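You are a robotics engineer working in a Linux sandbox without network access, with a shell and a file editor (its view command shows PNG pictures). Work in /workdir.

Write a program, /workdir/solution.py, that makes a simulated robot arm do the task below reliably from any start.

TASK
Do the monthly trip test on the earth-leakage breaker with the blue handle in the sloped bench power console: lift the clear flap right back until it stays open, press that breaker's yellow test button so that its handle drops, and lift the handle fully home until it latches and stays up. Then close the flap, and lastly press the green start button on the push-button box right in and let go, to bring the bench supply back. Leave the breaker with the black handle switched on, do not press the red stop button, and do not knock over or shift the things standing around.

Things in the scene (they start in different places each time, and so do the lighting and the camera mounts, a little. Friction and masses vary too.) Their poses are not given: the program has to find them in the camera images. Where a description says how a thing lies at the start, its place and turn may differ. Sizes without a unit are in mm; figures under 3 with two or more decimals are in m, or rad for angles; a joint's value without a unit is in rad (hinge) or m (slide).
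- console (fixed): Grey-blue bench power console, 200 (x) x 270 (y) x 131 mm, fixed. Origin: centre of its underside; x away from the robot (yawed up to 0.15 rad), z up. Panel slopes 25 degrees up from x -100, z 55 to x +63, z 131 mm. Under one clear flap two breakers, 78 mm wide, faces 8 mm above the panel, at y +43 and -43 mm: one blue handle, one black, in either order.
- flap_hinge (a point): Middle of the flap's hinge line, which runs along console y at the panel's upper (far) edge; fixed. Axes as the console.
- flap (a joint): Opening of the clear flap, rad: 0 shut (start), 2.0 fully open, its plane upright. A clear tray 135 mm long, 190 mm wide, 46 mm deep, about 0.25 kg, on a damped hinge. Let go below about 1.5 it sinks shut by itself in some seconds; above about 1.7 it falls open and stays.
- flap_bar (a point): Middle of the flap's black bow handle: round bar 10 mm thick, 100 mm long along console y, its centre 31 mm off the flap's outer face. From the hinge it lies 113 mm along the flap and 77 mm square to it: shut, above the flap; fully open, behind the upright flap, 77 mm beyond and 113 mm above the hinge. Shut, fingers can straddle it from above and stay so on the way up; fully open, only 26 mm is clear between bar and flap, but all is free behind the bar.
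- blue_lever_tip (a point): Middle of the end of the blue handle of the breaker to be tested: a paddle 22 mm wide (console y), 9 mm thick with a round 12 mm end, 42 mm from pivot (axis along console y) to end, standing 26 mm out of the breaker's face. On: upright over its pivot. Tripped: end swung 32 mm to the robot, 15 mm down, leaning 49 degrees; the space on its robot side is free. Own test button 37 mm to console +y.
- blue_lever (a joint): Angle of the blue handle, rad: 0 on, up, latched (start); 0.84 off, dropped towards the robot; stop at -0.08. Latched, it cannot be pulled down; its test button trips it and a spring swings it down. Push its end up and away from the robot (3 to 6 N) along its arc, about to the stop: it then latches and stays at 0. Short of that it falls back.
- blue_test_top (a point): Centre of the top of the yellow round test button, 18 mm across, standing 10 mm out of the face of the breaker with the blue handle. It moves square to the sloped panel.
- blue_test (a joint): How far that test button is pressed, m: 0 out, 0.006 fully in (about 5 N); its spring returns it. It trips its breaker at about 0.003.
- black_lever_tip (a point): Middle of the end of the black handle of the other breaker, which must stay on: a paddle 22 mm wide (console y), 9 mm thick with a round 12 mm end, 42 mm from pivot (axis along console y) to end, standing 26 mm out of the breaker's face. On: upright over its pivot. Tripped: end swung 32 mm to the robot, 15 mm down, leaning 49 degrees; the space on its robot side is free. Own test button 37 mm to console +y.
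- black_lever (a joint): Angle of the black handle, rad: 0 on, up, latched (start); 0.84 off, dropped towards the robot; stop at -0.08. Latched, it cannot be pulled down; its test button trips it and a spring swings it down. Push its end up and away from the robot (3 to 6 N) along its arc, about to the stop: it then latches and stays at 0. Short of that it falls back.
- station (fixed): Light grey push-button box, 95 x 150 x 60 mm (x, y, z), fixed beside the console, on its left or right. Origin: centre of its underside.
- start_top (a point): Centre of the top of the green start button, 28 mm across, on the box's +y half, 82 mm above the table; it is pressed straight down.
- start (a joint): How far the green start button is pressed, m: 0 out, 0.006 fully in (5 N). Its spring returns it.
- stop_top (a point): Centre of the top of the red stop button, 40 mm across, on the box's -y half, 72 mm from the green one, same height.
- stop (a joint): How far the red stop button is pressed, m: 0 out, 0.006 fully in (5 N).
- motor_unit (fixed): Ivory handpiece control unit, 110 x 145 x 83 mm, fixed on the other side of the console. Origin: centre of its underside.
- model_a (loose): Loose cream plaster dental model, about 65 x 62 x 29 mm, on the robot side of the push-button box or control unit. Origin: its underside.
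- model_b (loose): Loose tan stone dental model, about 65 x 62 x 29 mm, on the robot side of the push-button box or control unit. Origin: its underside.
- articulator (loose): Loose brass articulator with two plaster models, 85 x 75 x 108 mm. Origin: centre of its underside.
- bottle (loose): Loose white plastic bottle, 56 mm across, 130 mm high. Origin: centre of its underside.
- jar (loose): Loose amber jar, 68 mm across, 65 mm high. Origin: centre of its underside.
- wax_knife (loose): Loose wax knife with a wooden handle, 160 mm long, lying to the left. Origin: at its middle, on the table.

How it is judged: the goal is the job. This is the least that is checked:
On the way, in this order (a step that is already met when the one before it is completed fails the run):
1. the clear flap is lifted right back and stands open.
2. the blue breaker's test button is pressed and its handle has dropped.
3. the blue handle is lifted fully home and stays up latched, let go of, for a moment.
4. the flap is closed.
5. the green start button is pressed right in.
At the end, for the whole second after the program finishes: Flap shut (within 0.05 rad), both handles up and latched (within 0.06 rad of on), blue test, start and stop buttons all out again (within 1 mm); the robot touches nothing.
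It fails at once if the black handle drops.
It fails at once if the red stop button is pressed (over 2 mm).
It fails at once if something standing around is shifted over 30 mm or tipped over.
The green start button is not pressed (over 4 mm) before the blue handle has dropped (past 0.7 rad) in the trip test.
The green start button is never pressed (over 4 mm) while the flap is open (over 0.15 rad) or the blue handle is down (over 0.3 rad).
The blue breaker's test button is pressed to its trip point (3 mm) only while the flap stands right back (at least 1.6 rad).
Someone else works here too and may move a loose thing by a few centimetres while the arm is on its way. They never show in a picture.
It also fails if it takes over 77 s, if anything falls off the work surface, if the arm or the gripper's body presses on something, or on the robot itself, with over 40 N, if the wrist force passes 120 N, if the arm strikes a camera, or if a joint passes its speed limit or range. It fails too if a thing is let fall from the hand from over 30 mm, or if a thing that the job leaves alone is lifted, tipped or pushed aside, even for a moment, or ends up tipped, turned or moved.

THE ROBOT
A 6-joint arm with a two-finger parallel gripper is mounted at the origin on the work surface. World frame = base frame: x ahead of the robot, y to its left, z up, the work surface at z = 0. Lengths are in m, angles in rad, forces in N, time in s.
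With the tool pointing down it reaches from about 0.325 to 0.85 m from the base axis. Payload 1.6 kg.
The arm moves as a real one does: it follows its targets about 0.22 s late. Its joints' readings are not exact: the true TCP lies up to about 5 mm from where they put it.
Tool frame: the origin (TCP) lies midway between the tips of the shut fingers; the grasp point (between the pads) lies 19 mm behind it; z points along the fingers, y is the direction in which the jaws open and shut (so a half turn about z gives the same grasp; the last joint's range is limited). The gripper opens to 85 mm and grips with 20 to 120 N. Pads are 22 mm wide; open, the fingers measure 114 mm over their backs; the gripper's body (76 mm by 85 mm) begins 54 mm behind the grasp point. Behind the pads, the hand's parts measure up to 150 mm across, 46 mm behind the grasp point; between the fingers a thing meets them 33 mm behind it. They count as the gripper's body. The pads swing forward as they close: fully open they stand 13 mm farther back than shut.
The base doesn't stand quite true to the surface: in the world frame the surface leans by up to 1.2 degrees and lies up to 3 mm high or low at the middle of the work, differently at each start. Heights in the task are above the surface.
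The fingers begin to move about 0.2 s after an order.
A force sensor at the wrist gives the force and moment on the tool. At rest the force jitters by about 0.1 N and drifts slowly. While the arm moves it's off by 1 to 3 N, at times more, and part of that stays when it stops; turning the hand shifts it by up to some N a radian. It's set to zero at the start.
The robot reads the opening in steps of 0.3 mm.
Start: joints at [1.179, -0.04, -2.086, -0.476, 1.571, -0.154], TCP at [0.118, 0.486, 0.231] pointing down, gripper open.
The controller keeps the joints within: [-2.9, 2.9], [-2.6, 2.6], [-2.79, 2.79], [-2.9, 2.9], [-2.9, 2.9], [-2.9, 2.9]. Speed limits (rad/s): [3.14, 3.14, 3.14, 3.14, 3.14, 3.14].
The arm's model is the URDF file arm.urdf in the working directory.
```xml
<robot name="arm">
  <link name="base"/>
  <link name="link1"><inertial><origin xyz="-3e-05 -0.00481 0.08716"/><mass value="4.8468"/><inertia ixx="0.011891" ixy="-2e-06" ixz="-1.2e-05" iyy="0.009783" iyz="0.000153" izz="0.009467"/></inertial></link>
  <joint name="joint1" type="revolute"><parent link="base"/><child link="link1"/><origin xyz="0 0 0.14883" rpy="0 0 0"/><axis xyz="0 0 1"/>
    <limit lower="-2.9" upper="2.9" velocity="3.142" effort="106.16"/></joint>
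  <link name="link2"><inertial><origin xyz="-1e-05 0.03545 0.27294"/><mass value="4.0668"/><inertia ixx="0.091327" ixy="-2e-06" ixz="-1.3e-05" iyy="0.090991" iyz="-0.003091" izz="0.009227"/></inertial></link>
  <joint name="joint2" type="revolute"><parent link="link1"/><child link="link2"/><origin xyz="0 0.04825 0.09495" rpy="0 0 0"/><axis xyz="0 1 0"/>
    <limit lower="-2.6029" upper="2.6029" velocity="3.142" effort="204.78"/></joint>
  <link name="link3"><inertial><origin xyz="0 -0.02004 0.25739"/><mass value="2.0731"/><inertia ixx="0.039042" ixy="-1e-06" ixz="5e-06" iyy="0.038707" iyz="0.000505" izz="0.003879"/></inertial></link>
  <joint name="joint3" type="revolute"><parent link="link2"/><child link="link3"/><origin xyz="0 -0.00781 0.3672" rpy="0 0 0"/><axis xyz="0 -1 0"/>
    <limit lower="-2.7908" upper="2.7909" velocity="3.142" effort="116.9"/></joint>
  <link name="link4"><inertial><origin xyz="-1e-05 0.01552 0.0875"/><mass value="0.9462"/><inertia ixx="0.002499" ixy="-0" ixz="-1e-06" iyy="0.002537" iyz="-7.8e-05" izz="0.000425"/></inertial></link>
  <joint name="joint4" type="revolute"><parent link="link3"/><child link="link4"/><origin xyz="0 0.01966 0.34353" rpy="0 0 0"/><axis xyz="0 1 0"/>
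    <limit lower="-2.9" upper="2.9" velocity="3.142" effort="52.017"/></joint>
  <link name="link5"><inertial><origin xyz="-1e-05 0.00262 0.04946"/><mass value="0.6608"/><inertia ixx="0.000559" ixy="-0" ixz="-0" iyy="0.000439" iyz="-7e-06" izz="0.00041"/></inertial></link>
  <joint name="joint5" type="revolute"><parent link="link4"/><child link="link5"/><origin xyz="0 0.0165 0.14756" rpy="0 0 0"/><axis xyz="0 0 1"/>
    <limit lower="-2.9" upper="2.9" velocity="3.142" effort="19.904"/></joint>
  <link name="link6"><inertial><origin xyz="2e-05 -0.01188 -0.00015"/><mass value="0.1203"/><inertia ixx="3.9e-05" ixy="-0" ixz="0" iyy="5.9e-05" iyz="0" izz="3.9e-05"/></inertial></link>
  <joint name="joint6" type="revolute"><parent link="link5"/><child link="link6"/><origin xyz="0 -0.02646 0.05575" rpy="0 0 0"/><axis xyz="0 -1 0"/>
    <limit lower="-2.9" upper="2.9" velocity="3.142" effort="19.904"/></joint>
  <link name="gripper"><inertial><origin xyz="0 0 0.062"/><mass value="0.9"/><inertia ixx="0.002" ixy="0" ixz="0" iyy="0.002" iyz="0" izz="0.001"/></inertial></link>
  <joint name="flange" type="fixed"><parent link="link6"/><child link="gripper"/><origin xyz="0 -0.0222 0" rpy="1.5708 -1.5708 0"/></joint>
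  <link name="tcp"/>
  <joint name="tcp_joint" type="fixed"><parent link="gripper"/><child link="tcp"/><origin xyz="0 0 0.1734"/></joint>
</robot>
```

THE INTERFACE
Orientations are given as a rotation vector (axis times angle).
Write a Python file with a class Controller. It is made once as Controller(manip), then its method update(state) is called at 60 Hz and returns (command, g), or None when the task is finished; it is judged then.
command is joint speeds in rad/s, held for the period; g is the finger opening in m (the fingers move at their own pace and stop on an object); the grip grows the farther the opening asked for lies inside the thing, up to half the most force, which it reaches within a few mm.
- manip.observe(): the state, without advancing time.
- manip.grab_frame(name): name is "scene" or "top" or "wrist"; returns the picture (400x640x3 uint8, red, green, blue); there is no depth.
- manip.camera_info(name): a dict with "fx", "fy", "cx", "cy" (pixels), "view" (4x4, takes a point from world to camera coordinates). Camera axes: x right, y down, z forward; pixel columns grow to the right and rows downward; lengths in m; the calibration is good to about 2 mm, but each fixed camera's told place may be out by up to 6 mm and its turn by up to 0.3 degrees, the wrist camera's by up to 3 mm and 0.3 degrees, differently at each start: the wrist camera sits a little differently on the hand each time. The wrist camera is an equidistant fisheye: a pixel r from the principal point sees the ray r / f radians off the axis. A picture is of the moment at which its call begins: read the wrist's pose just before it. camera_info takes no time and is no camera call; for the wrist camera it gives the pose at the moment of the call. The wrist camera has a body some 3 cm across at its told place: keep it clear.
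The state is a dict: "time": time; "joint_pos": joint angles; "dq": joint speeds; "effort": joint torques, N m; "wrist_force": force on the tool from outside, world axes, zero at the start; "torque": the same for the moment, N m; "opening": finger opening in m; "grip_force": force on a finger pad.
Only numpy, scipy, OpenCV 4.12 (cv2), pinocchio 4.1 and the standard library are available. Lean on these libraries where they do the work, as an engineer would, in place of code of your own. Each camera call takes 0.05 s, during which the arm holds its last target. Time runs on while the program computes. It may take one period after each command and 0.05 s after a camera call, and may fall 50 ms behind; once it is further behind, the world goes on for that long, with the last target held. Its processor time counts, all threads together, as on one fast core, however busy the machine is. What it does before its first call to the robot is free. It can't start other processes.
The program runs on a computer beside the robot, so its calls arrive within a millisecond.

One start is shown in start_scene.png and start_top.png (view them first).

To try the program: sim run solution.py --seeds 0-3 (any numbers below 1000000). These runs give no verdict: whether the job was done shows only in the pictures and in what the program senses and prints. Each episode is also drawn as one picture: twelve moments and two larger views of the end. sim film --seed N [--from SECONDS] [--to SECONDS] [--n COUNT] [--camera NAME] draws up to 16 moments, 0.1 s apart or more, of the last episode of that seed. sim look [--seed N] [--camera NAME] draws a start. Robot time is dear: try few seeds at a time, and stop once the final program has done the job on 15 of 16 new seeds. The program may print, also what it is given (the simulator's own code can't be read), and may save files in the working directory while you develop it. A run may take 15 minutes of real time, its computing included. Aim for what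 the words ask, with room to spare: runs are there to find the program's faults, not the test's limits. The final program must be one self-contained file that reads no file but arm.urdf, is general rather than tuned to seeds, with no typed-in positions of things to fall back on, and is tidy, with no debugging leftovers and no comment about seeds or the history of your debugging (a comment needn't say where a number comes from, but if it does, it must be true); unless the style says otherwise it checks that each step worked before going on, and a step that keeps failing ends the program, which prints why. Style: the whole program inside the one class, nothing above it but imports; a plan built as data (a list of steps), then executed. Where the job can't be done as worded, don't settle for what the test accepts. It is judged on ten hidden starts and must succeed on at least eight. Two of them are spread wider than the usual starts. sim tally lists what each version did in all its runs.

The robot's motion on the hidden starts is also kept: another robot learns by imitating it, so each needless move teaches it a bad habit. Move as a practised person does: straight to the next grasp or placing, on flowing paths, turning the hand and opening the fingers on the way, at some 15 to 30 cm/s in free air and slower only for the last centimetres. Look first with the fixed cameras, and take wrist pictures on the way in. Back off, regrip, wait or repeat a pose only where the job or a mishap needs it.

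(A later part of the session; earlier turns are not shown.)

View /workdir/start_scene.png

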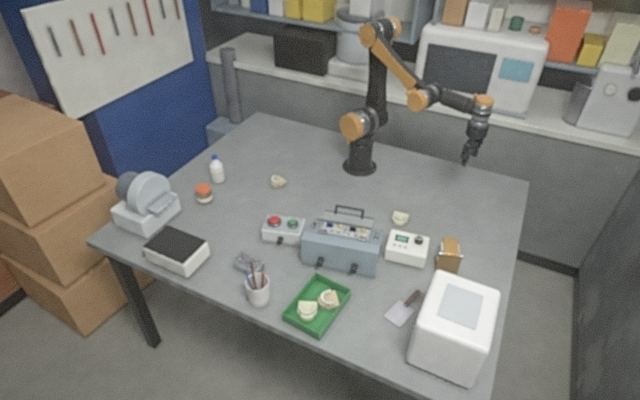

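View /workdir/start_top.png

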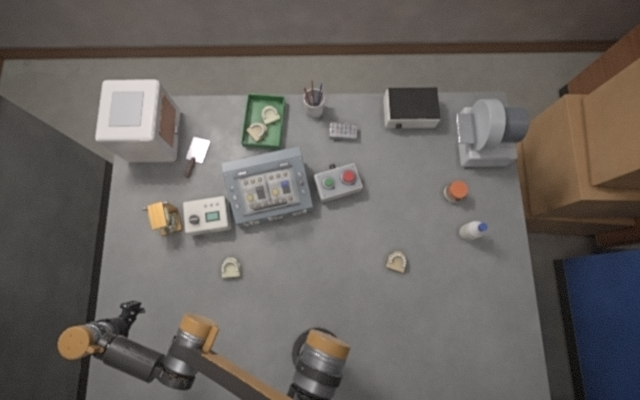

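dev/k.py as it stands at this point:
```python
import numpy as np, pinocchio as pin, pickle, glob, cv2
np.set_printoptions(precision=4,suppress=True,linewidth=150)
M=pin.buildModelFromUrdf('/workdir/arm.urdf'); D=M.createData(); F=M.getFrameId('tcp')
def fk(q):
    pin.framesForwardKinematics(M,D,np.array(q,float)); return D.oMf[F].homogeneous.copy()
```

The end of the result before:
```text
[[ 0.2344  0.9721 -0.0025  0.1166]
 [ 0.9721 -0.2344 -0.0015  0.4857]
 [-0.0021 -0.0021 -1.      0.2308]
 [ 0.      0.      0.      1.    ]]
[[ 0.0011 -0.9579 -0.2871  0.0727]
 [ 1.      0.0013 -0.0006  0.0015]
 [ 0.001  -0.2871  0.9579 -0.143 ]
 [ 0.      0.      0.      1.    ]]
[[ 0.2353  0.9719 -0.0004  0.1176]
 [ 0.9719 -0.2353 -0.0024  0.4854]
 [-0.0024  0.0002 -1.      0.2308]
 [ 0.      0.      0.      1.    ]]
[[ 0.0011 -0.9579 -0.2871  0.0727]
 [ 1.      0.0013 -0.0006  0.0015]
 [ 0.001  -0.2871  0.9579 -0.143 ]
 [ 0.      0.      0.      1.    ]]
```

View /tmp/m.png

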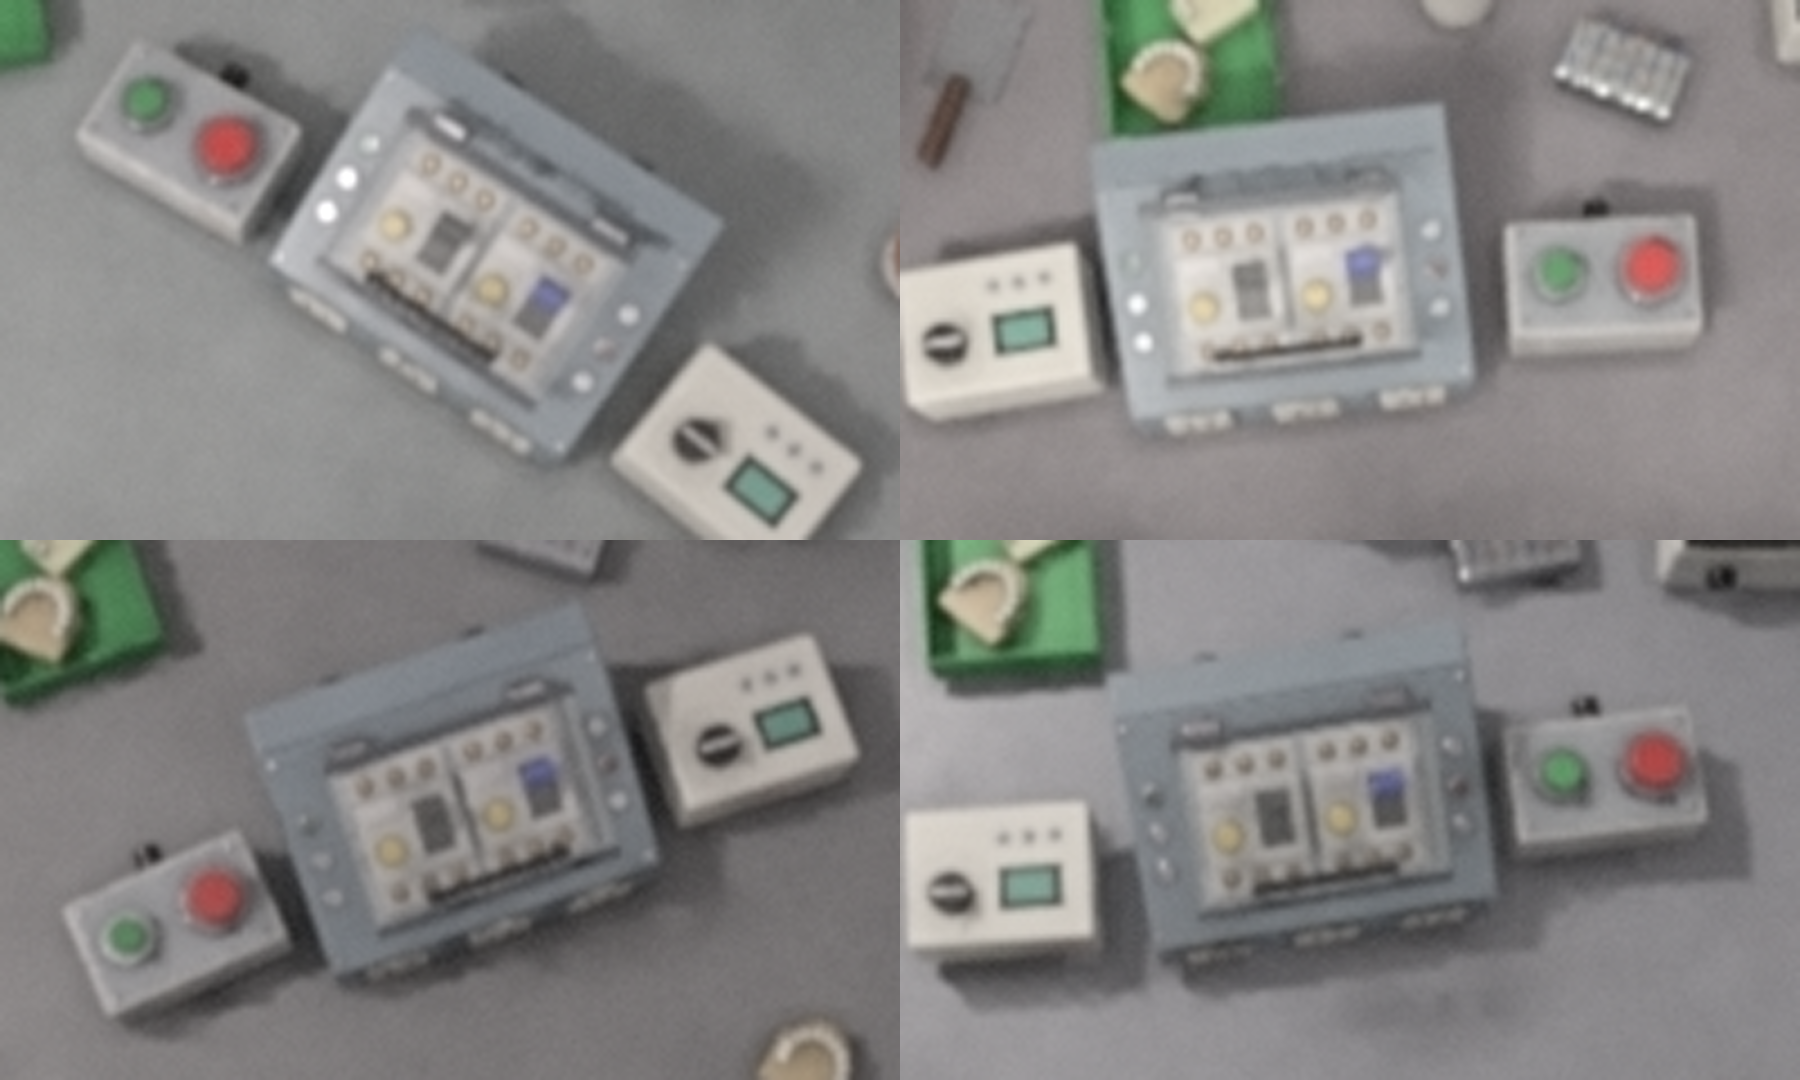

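```bash
cd /workdir/dev; cat > t1.py <<'E'
from k import *
d=pickle.load(open(sorted(glob.glob('../data/p0*'))[1],'rb'))
info,img=d['top']; C=np.linalg.inv(info['view'])
def at(u,v,z):
    r=C[:3,:3]@[(u-info['cx'])/info['fx'],(v-info['cy'])/info['fy'],1]; return C[:3,3]+r*(z-C[2,3])/r[2]
f=lambda x,y:((x-900+.5)/4.5-.5+190,(y+.5)/4.5-.5+110)
for n,p,z in [('y1',(1204,306),.115),('y2',(1317,296),.115),('blue',(1364,262),.13),('g',(1558,271),.082),('r',(1652,266),.082),('bl',(1212,356),.155),('br',(1362,341),.155),('c',(1094,143),.131),('c',(1443,102),.131),('c',(1135,420),.055),('c',(1473,385),.055)]: print(n,at(*f(*p),z))
E
python t1.py
```

```text
y1 [0.5602 0.1951 0.115 ]
y2 [0.567  0.1122 0.115 ]
blue [0.5877 0.0767 0.13  ]
g [ 0.5949 -0.0668  0.082 ]
r [ 0.5981 -0.138   0.082 ]
bl [0.5116 0.1814 0.155 ]
br [0.5214 0.076  0.155 ]
c [0.6815 0.2769 0.131 ]
c [0.7109 0.0187 0.131 ]
c [0.4884 0.2563 0.055 ]
c [ 0.5133 -0.0016  0.055 ]
```

```bash
cd /workdir; cat > dev/probe1.py <<'E'
import numpy as np, pickle, pinocchio as pin
from scipy.spatial.transform import Rotation as Ro
class Controller:
    def __init__(s,m):
        s.m=m; s.M=pin.buildModelFromUrdf('arm.urdf'); s.D=s.M.createData(); s.F=s.M.getFrameId('tcp'); s.gen=None; s.log=[]; s.pics=[]
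    def ik(s,T,q):
        q=q.copy()
        for i in range(200):
            pin.framesForwardKinematics(s.M,s.D,q); e=pin.log6(s.D.oMf[s.F].actInv(T)).vector
            if np.linalg.norm(e)<1e-6: break
            J=pin.computeFrameJacobian(s.M,s.D,q,s.F); d=np.linalg.solve(J.T@J+1e-5*np.eye(6),J.T@e); q+=d*min(1,.2/abs(d).max())
        return q
    def pose(s,p,tilt=0,turn=0):
        R=Ro.from_euler('z',.1).as_matrix()
        return pin.SE3(R@Ro.from_euler('y',-tilt).as_matrix()@Ro.from_euler('z',turn).as_matrix()@np.array([[0,-1,0],[-1,0,0],[0,0,-1.]]),np.array([.59,.138,0])+R@np.array(p))
    def snap(s,c='wrist'):
        st=s.m.observe(); s.pics.append((c,st,s.m.camera_info(c),s.m.grab_frame(c)))
    def run(s):
        seed=s.q.copy(); seed[0]=.2; seed[5]=1.5
        for p,t,tu,g,T in [((-.07,.1,.27),0,0,.085,2.5),((-.07,0,.27),0,0,.05,1),((-.07,0,.2),0,0,.0,1),((-.07,.08,.21),0,0,.085,1),((.04,.06,.24),0,0,.085,1),((-.14,.06,.19),.6,0,.085,1.5),((-.02,-.07,.19),0,0,.085,1.5),((-.02,-.19,.15),0,0,.0,1.2)]:
            q1=s.ik(s.pose(p,t,tu),seed); q0=s.q.copy(); n=int(T*60); print(q1.round(2))
            for i in range(1,n+1):
                u=i/n; yield q0+(q1-q0)*(10*u**3-15*u**4+6*u**5),g
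                if T>2 and i in (100,120): s.snap()
            for i in range(45): yield q1,g
            s.snap()
    def update(s,st):
        if s.gen is None:
            s.q=np.array(st['joint_pos']); s.snap('top'); s.snap('scene'); s.gen=s.run()
        r=next(s.gen,None)
        if r is None:
            pickle.dump((s.log,s.pics),open('data/p1.pkl','wb')); return None
        s.log.append((s.m.observe(),s.q.copy(),r[0].copy(),r[1])); v=(r[0]-s.q)*60; s.q=r[0].copy()
        return v,r[1]
E
sim run dev/probe1.py --seeds 1; cd dev; python -c "
from k import *
log,pics=pickle.load(open('../data/p1.pkl','rb'))
I=[p[3][...,::-1] for p in pics]
cv2.imwrite('/tmp/m.png',np.vstack([np.hstack(I[3*i:3*i+3]) for i in range(4)]))"
```

View /tmp/m.png

```text
seed 1: ran (18.71 s, 0.11 s of it while the program computed)
  peaks (forces smoothed over 0.04 s; joint_speed as a share of its limit): {'wrist_N': 1.84, 'joint_speed': 0.58}
  printed:
    [ 0.29  0.08 -1.84 -0.35  1.57  1.76]
    [ 0.1   0.01 -1.91 -0.35  1.57  1.57]
    [ 0.1   0.11 -2.04 -0.57  1.57  1.57]
    [ 0.25  0.14 -1.97 -0.54  1.57  1.72]
    [ 0.2   0.36 -1.59 -0.38  1.57  1.67]
    [ 0.28  0.3  -2.61 -1.94  1.47  1.72]
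    [-0.02  0.24 -1.92 -0.58  1.57  1.45]
    [-0.22  0.33 -1.93 -0.69  1.57  1.25]
seed 1 drawn, picture: /workdir/pics/film_3_1.png
1 run
```

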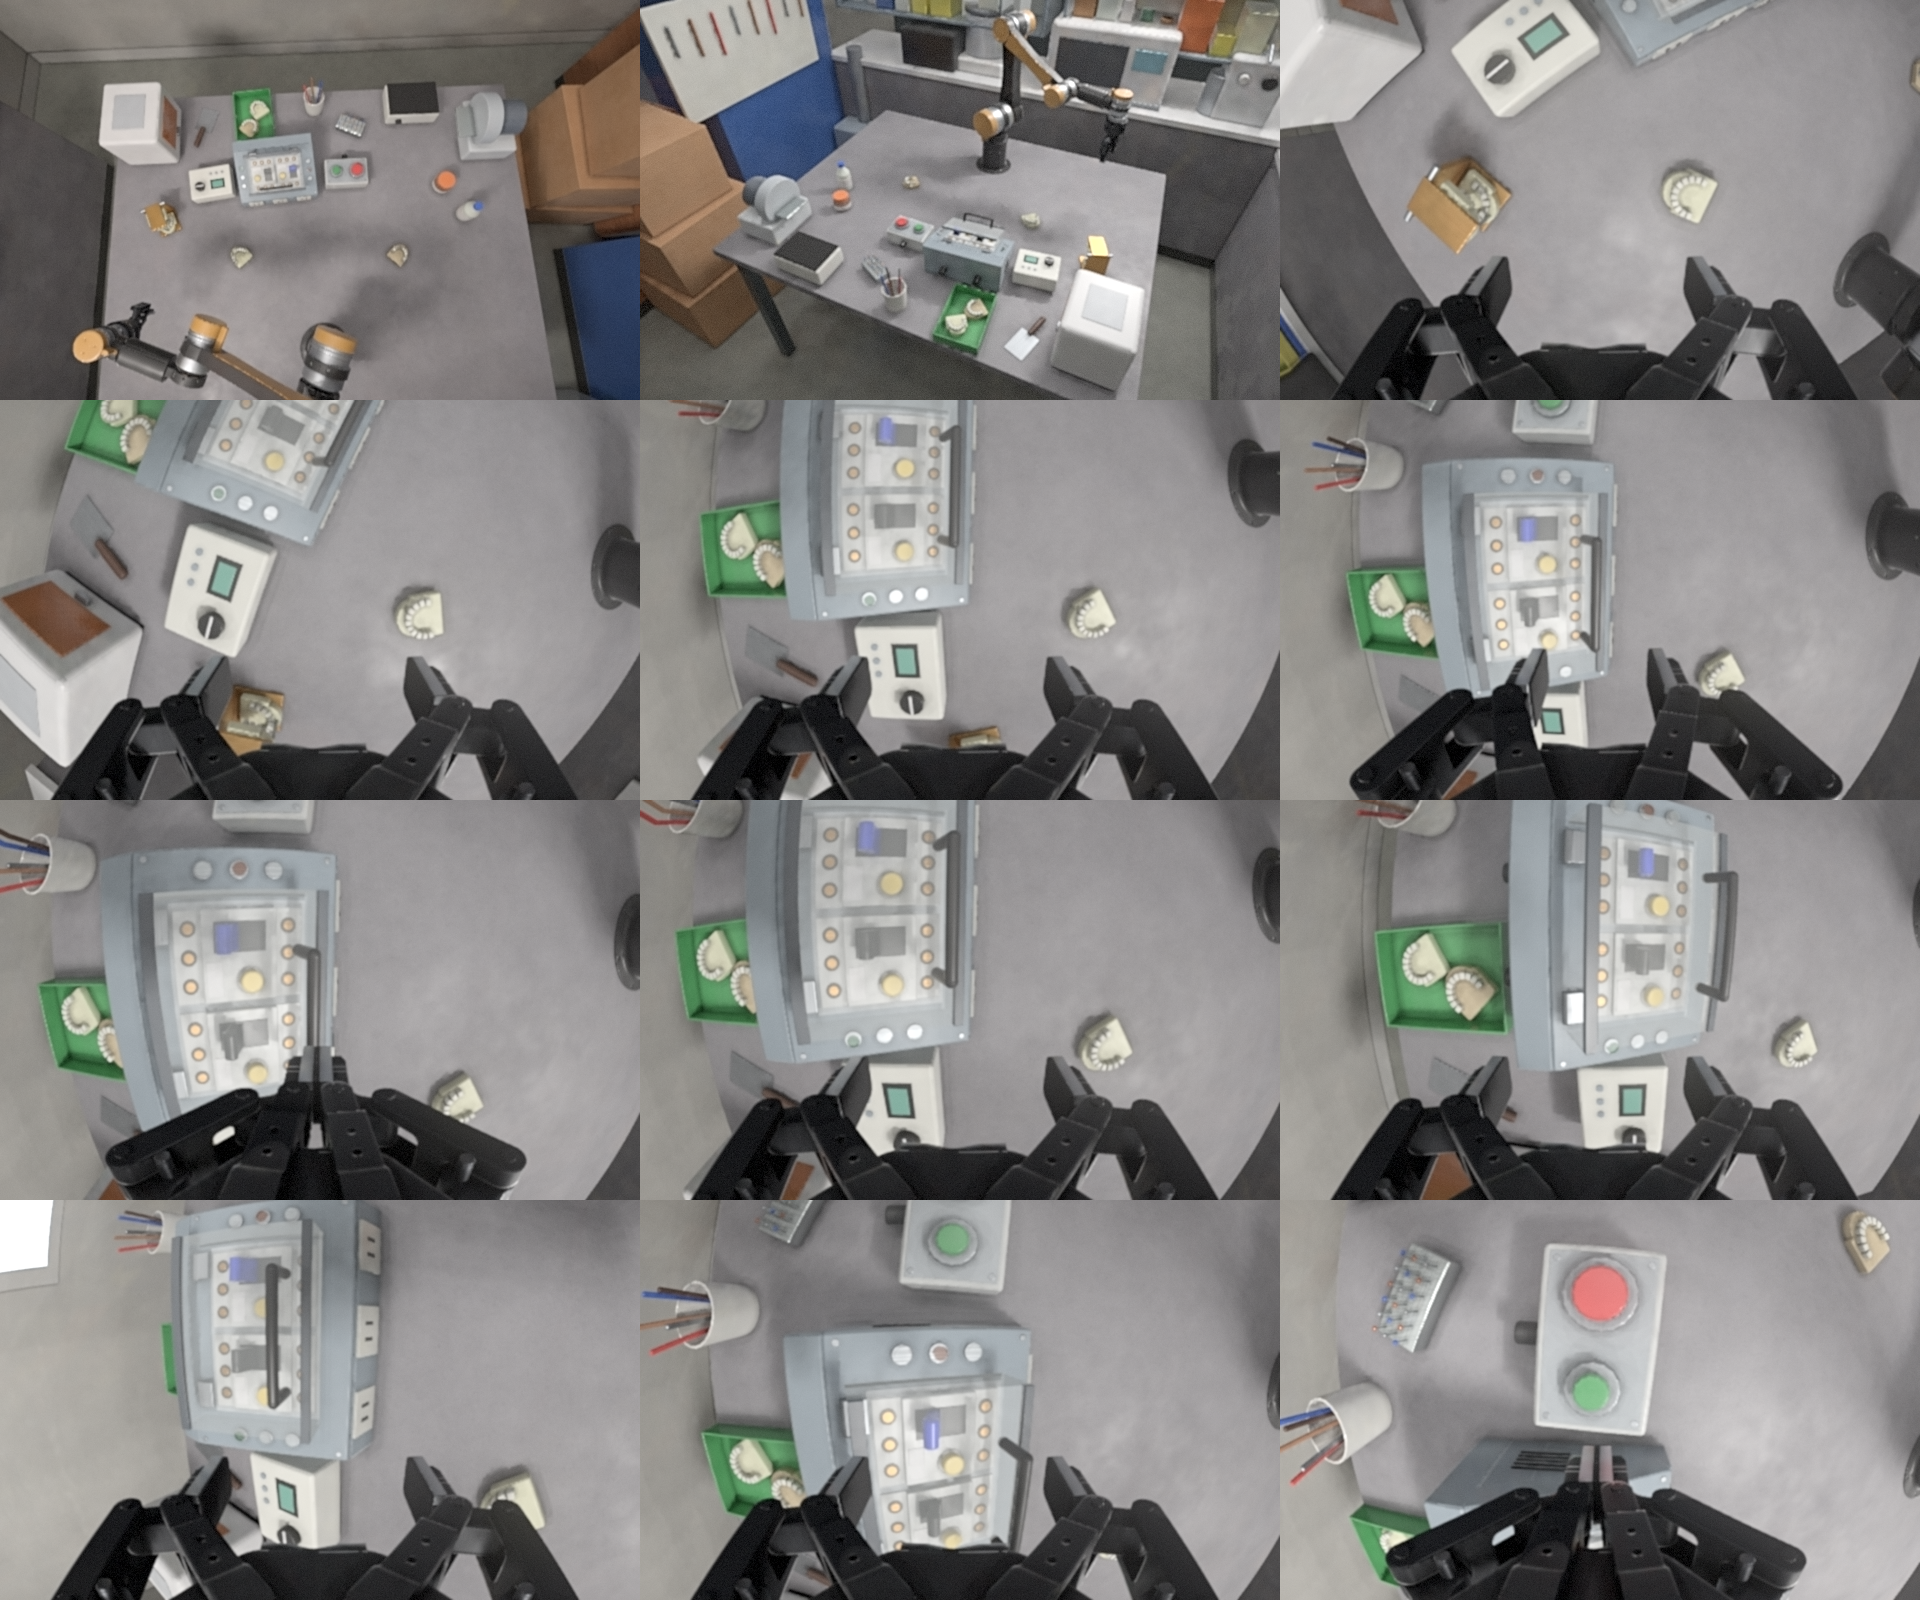

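```bash
cd /workdir/dev; python -c "
from k import *
log,pics=pickle.load(open('../data/p1.pkl','rb'))
def crop(i,x,y): return cv2.resize(pics[i][3][y:y+300,x:x+300,::-1],None,fx=3,fy=3,interpolation=cv2.INTER_CUBIC)
cv2.imwrite('/tmp/m.png',np.vstack([np.hstack([crop(6,80,30),crop(7,80,0)]),np.hstack([crop(8,200,0),crop(9,130,0)])]))
t=np.array([l[0]['time'] for l in log]);q=np.array([l[0]['joint_pos'] for l in log]);c=np.array([l[1] for l in log])
for i in list(range(0,200,8)): print(round(t[i],3),c[i,[0,5]],q[i,[0,5]],log[i][0]['wrist_force'],log[i][0]['dq'][0])
for p in pics[4:]:
  i=np.argmin(abs(t-p[1]['time']));print(q[i]-c[i],p[1]['wrist_force'],p[1]['opening'],p[1]['grip_force'])
print([(round(l[0]['time'],2),l[3],round(l[0]['opening'],4)) for l in log[295:370:3]])
from scipy.signal import lfilter
from scipy.optimize import least_squares
tt=np.arange(0,t[-1],.001)
def sim(p,j):
  x=np.interp(tt-p[0],t,c[:,j])-c[0,j]
  for tau in p[1:]:
    a=np.exp(-.001/tau);x=lfilter([1-a],[1,-a],x)
  return np.interp(t,tt,x)+c[0,j]
for j in range(6):
  r=least_squares(lambda p:sim(p,j)-q[:,j],[.1,.05,.06],bounds=(1e-4,1));print(j,r.x,r.fun.std())
"
```

View /tmp/m.png

```text
0.208 [ 1.1804 -0.1538] [ 1.1804 -0.1538] [-0.0933  0.0143 -0.044 ] 6.540399581819574e-05
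0.342 [ 1.1791 -0.1511] [ 1.1804 -0.1538] [ 0.1075 -0.12    0.1445] -0.0002226929016501423
0.475 [ 1.1712 -0.1342] [ 1.1797 -0.1516] [-0.0788  0.3305  0.1096] -0.02079426377450731
0.608 [ 1.152  -0.0931] [ 1.1736 -0.139 ] [-0.1379  0.4575 -0.5477] -0.07437813034235935
0.742 [ 1.119  -0.0225] [ 1.1587 -0.1083] [-0.6535  0.7114 -0.926 ] -0.15230908767878565
0.875 [1.0715 0.0792] [ 1.1326 -0.053 ] [-0.8572  0.1856 -0.1217] -0.24314345972350268
1.008 [1.0102 0.2104] [1.0933 0.0309] [-1.207  -0.4222  0.6063] -0.3454937855748024
1.142 [0.937 0.367] [1.0404 0.144 ] [-2.074   0.3961 -1.4038] -0.4455060627067344
1.275 [0.8548 0.5429] [0.9751 0.2839] [-0.1525  1.4662  0.9678] -0.5314534470847087
1.408 [0.7672 0.7304] [0.8994 0.446 ] [ 0.5569  0.8603 -0.3622] -0.5980656996886451
1.542 [0.678  0.9211] [0.8165 0.624 ] [-0.8446  0.7095  0.464 ] -0.6401631512945974
1.675 [0.5914 1.1065] [0.7299 0.8094] [-2.5086  1.4924  0.3842] -0.6541679436077846
1.808 [0.5112 1.2782] [0.6434 0.9941] [-1.313   2.0951  1.4625] -0.637813247163698
1.992 [0.4407 1.429 ] [0.5335 1.2221] [-0.6461  0.4141 -0.0736] -0.47602401592841737
2.125 [0.3827 1.5531] [0.4731 1.354 ] [-1.3965  2.3435  0.1359] -0.43699064245771074
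2.308 [0.3388 1.6471] [0.3969 1.5184] [0.6302 0.8748 1.0053] -0.39280459324331524
2.442 [0.3094 1.71  ] [0.3555 1.604 ] [-1.2518  0.1809  0.1066] -0.2569569750832299
2.575 [0.2933 1.7444] [0.325  1.6695] [-0.387   1.73   -0.3964] -0.19835972387333592
2.708 [0.2876 1.7567] [0.3035 1.7154] [-0.4009 -0.156   0.4466] -0.12292541207876903
2.842 [0.287  1.7578] [0.2922 1.7407] [-0.4578  0.7769  0.0398] -0.0511373560588583
2.975 [0.287  1.7578] [0.288  1.7518] [-1.3103  0.9097 -0.1238] -0.01705641240507258
3.108 [0.287  1.7578] [0.2869 1.7559] [-0.7872  0.9421 -0.0172] -0.0004156751066828859
3.242 [0.287  1.7578] [0.2879 1.7572] [-0.7408  1.1427 -0.0747] 0.015743678994848374
3.375 [0.287  1.7578] [0.2876 1.7577] [-1.0003  0.9624 -0.0331] -0.007653631881258933
3.508 [0.287  1.7578] [0.2867 1.7578] [-1.0149  1.1033 -0.0006] -0.00553660547066312
[-0.0004 -0.      0.0001 -0.0024  0.0002 -0.    ] [-0.6538  0.9767 -0.1536] 0.084903 0.0
[ 0.0007 -0.      0.0001 -0.0023  0.0012  0.    ] [-0.6182  1.1647  0.2616] 0.049959 0.0
[-0.0012 -0.0001  0.0001 -0.0022 -0.0017 -0.    ] [-0.3474  1.0207 -0.0622] 0.0 0.0
[-0.0013 -0.      0.     -0.0023 -0.0016 -0.    ] [-0.9984  0.8453  0.0309] 0.084903 0.0
[-0.0001 -0.0001 -0.0001 -0.0023  0.0009  0.0001] [-0.6968  0.9003 -0.3119] 0.084903 0.0
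[-0.0012  0.0001  0.0003 -0.002  -0.0017 -0.0001] [-0.9291  0.8913 -0.1192] 0.084903 0.0
[-0.0008  0.     -0.0002 -0.0025 -0.002   0.0001] [-0.7225  0.7814 -0.1427] 0.084903 0.0
[-0.001  -0.0001  0.0001 -0.0023 -0.0018  0.    ] [-0.6373  0.9366  0.1826] 0.0 0.0
[(5.28, 0.05, 0.05), (5.33, 0.05, 0.05), (5.42, 0.0, 0.05), (5.47, 0.0, 0.05), (5.53, 0.0, 0.05), (5.58, 0.0, 0.05), (5.62, 0.0, 0.0486), (5.67, 0.0, 0.0418), (5.72, 0.0, 0.0341), (5.78, 0.0, 0.0268), (5.83, 0.0, 0.0191), (5.88, 0.0, 0.0117), (5.92, 0.0, 0.0041), (5.97, 0.0, 0.0003), (6.03, 0.0, 0.0), (6.08, 0.0, 0.0), (6.12, 0.0, 0.0), (6.17, 0.0, 0.0), (6.22, 0.0, 0.0), (6.28, 0.0, 0.0), (6.33, 0.0, 0.0), (6.38, 0.0, 0.0), (6.42, 0.0, 0.0), (6.47, 0.0, 0.0), (6.53, 0.0, 0.0)]
0 [0.0414 0.0848 0.0847] 0.0013479203148373236
1 [0.0771 0.0001 0.1439] 0.0011121070800904273
2 [0.0717 0.001  0.1453] 0.0006439602417833592
3 [0.0208 0.0651 0.1302] 0.0007005524855735213
4 [0.0353 0.0001 0.1974] 0.0015881916432477431
5 [0.018  0.0981 0.0981] 0.000674974477557812
```

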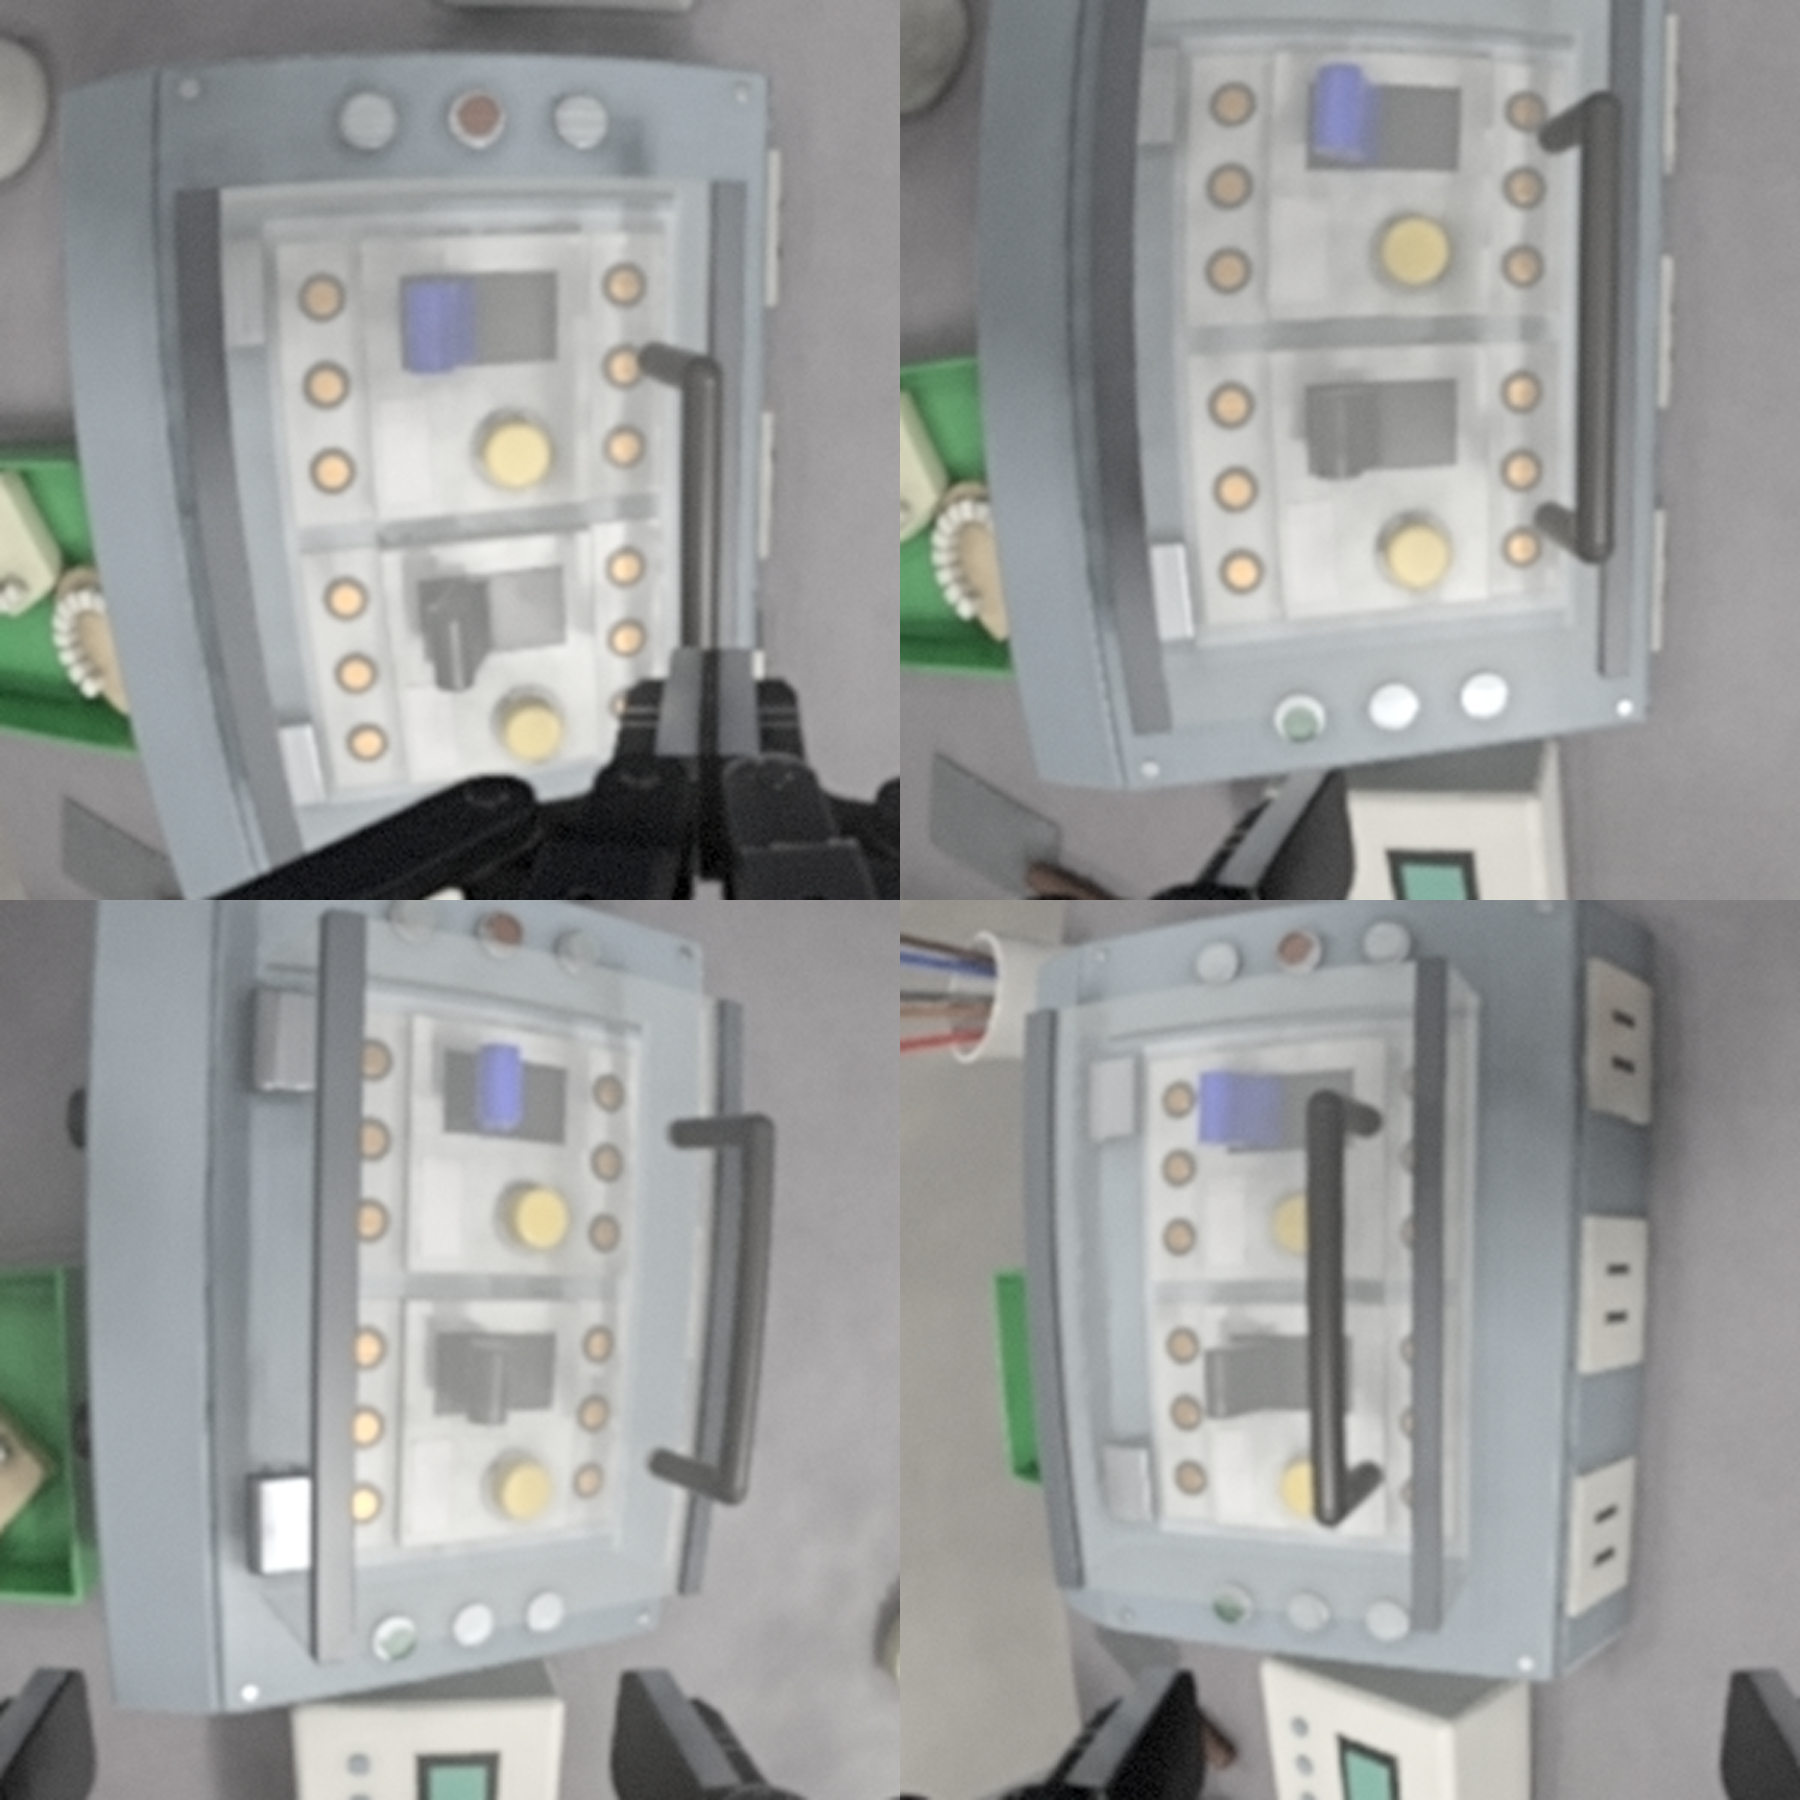

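```bash
cd /workdir/dev; cat > t2.py <<'E'
from k import *
from scipy.optimize import least_squares
from scipy.spatial.transform import Rotation as Ro
log,pics=pickle.load(open('../data/p1.pkl','rb'))
off={6:(80,30,0,0),7:(80,0,900,0),8:(200,0,0,900),9:(130,0,900,900)}
P={'u0':{6:(322,297),7:(1232,104),8:(372,1059),9:(1179,1099)},
'u1':{6:(326,385),7:(1229,186),8:(370,1139),9:(1179,1168)},
'u2':{6:(332,471),7:(1228,270),8:(368,1221),9:(1180,1237)},
'u3':{6:(346,599),7:(1231,405),8:(365,1349),9:(1183,1346)},
'u4':{6:(356,673),7:(1235,490),9:(1186,1413)},
'u5':{6:(367,742),7:(1242,572),9:(1191,1478)},
'l0':{6:(624,285),7:(1525,110),8:(608,1093)},
'l1':{6:(624,367),7:(1524,187),8:(607,1163)},
'l2':{6:(625,447),7:(1523,267),8:(604,1233)},
'l3':{6:(625,567),7:(1521,391),8:(598,1345)},
'l4':{6:(626,638),7:(1521,470),8:(593,1414)},
'l5':{7:(1521,548),8:(588,1480)},
'y0':{6:(518,455),7:(1416,251),8:(542,1219)},
'y1':{6:(534,732),7:(1419,556),8:(524,1492)},
'blue':{6:(428,327),7:(1342,110),8:(500,1086),9:(1217,1107)},
'black':{6:(457,641),7:(1333,434),8:(488,1386),9:(1222,1382)},
'b0':{6:(703,375),7:(1603,108),8:(759,1130),9:(1325,1108)},
'b1':{7:(1595,545),8:(732,1488),9:(1328,1508)},
'hinge1':{6:(300,762),7:(1172,590),8:(283,1524),9:(1128,1482)},
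's_far1':{7:(1150,769),8:(250,1693),9:(1126,1615)},
's_near1':{7:(1625,708),8:(645,1618),9:(1525,1663)},
's_far0':{6:(189,89),9:(1101,957)},
's_near0':{6:(742,93),8:(686,951)},
'c_near1':{7:(1647,722),8:(657,1630),9:(1550,1677)},
'c_far1':{7:(1124,787),8:(220,1710)},
'c_back1':{7:(1040,778),8:(114,1703)},
}
def proj(info,X):
    c=info['view'][:3,:3]@X+info['view'][:3,3]; r=np.hypot(*c[:2]); return np.array([info['cx'],info['cy']])+info['fx']*np.arctan2(r,c[2])*c[:2]/r
W={}
for n,o in P.items():
    f=lambda X:np.concatenate([proj(pics[i][2],X)-((np.array(p)-off[i][2:]+.5)/3-.5+off[i][:2]) for i,p in o.items()])
    r=least_squares(f,[.59,.13,.1]);W[n]=r.x;print(n,r.x*1000,r.fun.std().round(2))
S=np.array([W[k+str(i)] for k in 'ul' for i in range(6)]);c=S.mean(0)
u=S[:6].mean(0)-S[6:].mean(0);u/=np.linalg.norm(u);v=(S[3:6].sum(0)+S[9:].sum(0)-S[:3].sum(0)-S[6:9].sum(0));v/=np.linalg.norm(v);n=np.cross(u,v)
print(c,u,v,n,u@v,np.degrees(np.arcsin(u[2])))
for k,x in W.items(): print(k,(np.array([u,v,n])@(x-c)*1000).round(1))
E
python t2.py
```

```text
u0 [635.2289  76.4268 109.3452] 0.28
u1 [633.3887 100.4336 109.1154] 0.22
u2 [631.5337 124.4596 108.963 ] 0.19
u3 [628.4848 162.3649 108.872 ] 0.21
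u4 [626.4812 186.2319 109.0365] 0.2
u5 [624.6059 210.2169 108.5844] 0.14
l0 [557.0473  70.3262  75.4531] 0.35
l1 [554.9339  94.2854  75.3876] 0.25
l2 [552.9415 118.3031  74.3849] 0.28
l3 [550.1714 155.8883  75.1046] 0.18
l4 [548.3247 179.8337  74.8899] 0.12
l5 [546.5552 203.5983  75.2049] 0.24
y0 [579.4573 117.4399 100.9458] 0.16
y1 [573.1873 203.5133  99.3085] 0.33
blue [598.9971  81.8862 121.4581] 0.49
black [592.5278 167.2138 120.0869] 1.09
b0 [530.3674  85.2105 144.3092] 0.24
b1 [522.5796 184.7673 144.3774] 0.26
hinge1 [645.7428 215.2768 118.665 ] 1.69
s_far1 [654.5385 272.4702 121.2779] 0.16
s_near1 [508.746  260.6539  57.4305] 0.16
s_far0 [674.5673  20.081  121.4203] 0.01
s_near0 [528.9625   8.5017  59.6881] 0.7
c_near1 [500.7163 266.7639  52.3258] 0.58
c_far1 [663.6924 279.0366 123.6772] 0.12
c_back1 [699.7237 283.3316 120.7677] 0.33
[0.5908 0.1402 0.092 ] [0.9151 0.0738 0.3964] [-0.0785  0.9969 -0.0019] [-0.3953 -0.0294  0.9181] 0.0010566370830033757 23.35414418323801
u0 [ 42.8 -67.1   0.2]
u1 [ 42.8 -43.    0. ]
u2 [ 42.8 -18.9  -0.1]
u3 [42.8 19.1 -0.1]
u4 [42.8 43.1  0.2]
u5 [42.7 67.1 -0.2]
l0 [-42.6 -67.    0.2]
l1 [-42.8 -42.9   0.3]
l2 [-43.3 -18.8  -0.6]
l3 [-42.7  18.9   0.1]
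l4 [-42.7  42.9  -0.1]
l5 [-42.5  66.7   0.2]
y0 [ -8.5 -21.8  13.3]
y1 [-8.6 64.5 11.8]
blue [ 14.9 -58.8  25.5]
black [14.7 26.7 24.3]
b0 [-38.6 -50.2  73.5]
b1 [-38.4  49.7  73.7]
hinge1 [66.4 70.5  0.5]
s_far1 [ 79.7 126.8  -2.2]
s_near1 [-79.9 126.6  -2.9]
s_far0 [  79.4 -126.4   -2.6]
s_near0 [ -79.1 -126.4   -1.4]
c_near1 [-88.8 133.3  -4.6]
c_far1 [ 89.5 132.6  -3.8]
c_back1 [121.6 134.1 -20.9]
```

```bash
cd /workdir; mkdir -p data/top; time (for s in $(seq 0 47); do f=$(sim look --seed $s --camera top | awk '{print $2}'); mv $f data/top/$s.png; done); python -c "
import cv2,numpy as np
I=[cv2.imread(f'data/top/{i}.png')[90:290,160:480] for i in range(48)]
cv2.imwrite('/tmp/m.png',np.vstack([np.hstack(I[6*i:6*i+6]) for i in range(8)]))"
```

View /tmp/m.png

```text

real	4m19.629s
user	0m2.017s
sys	0m1.252s
```

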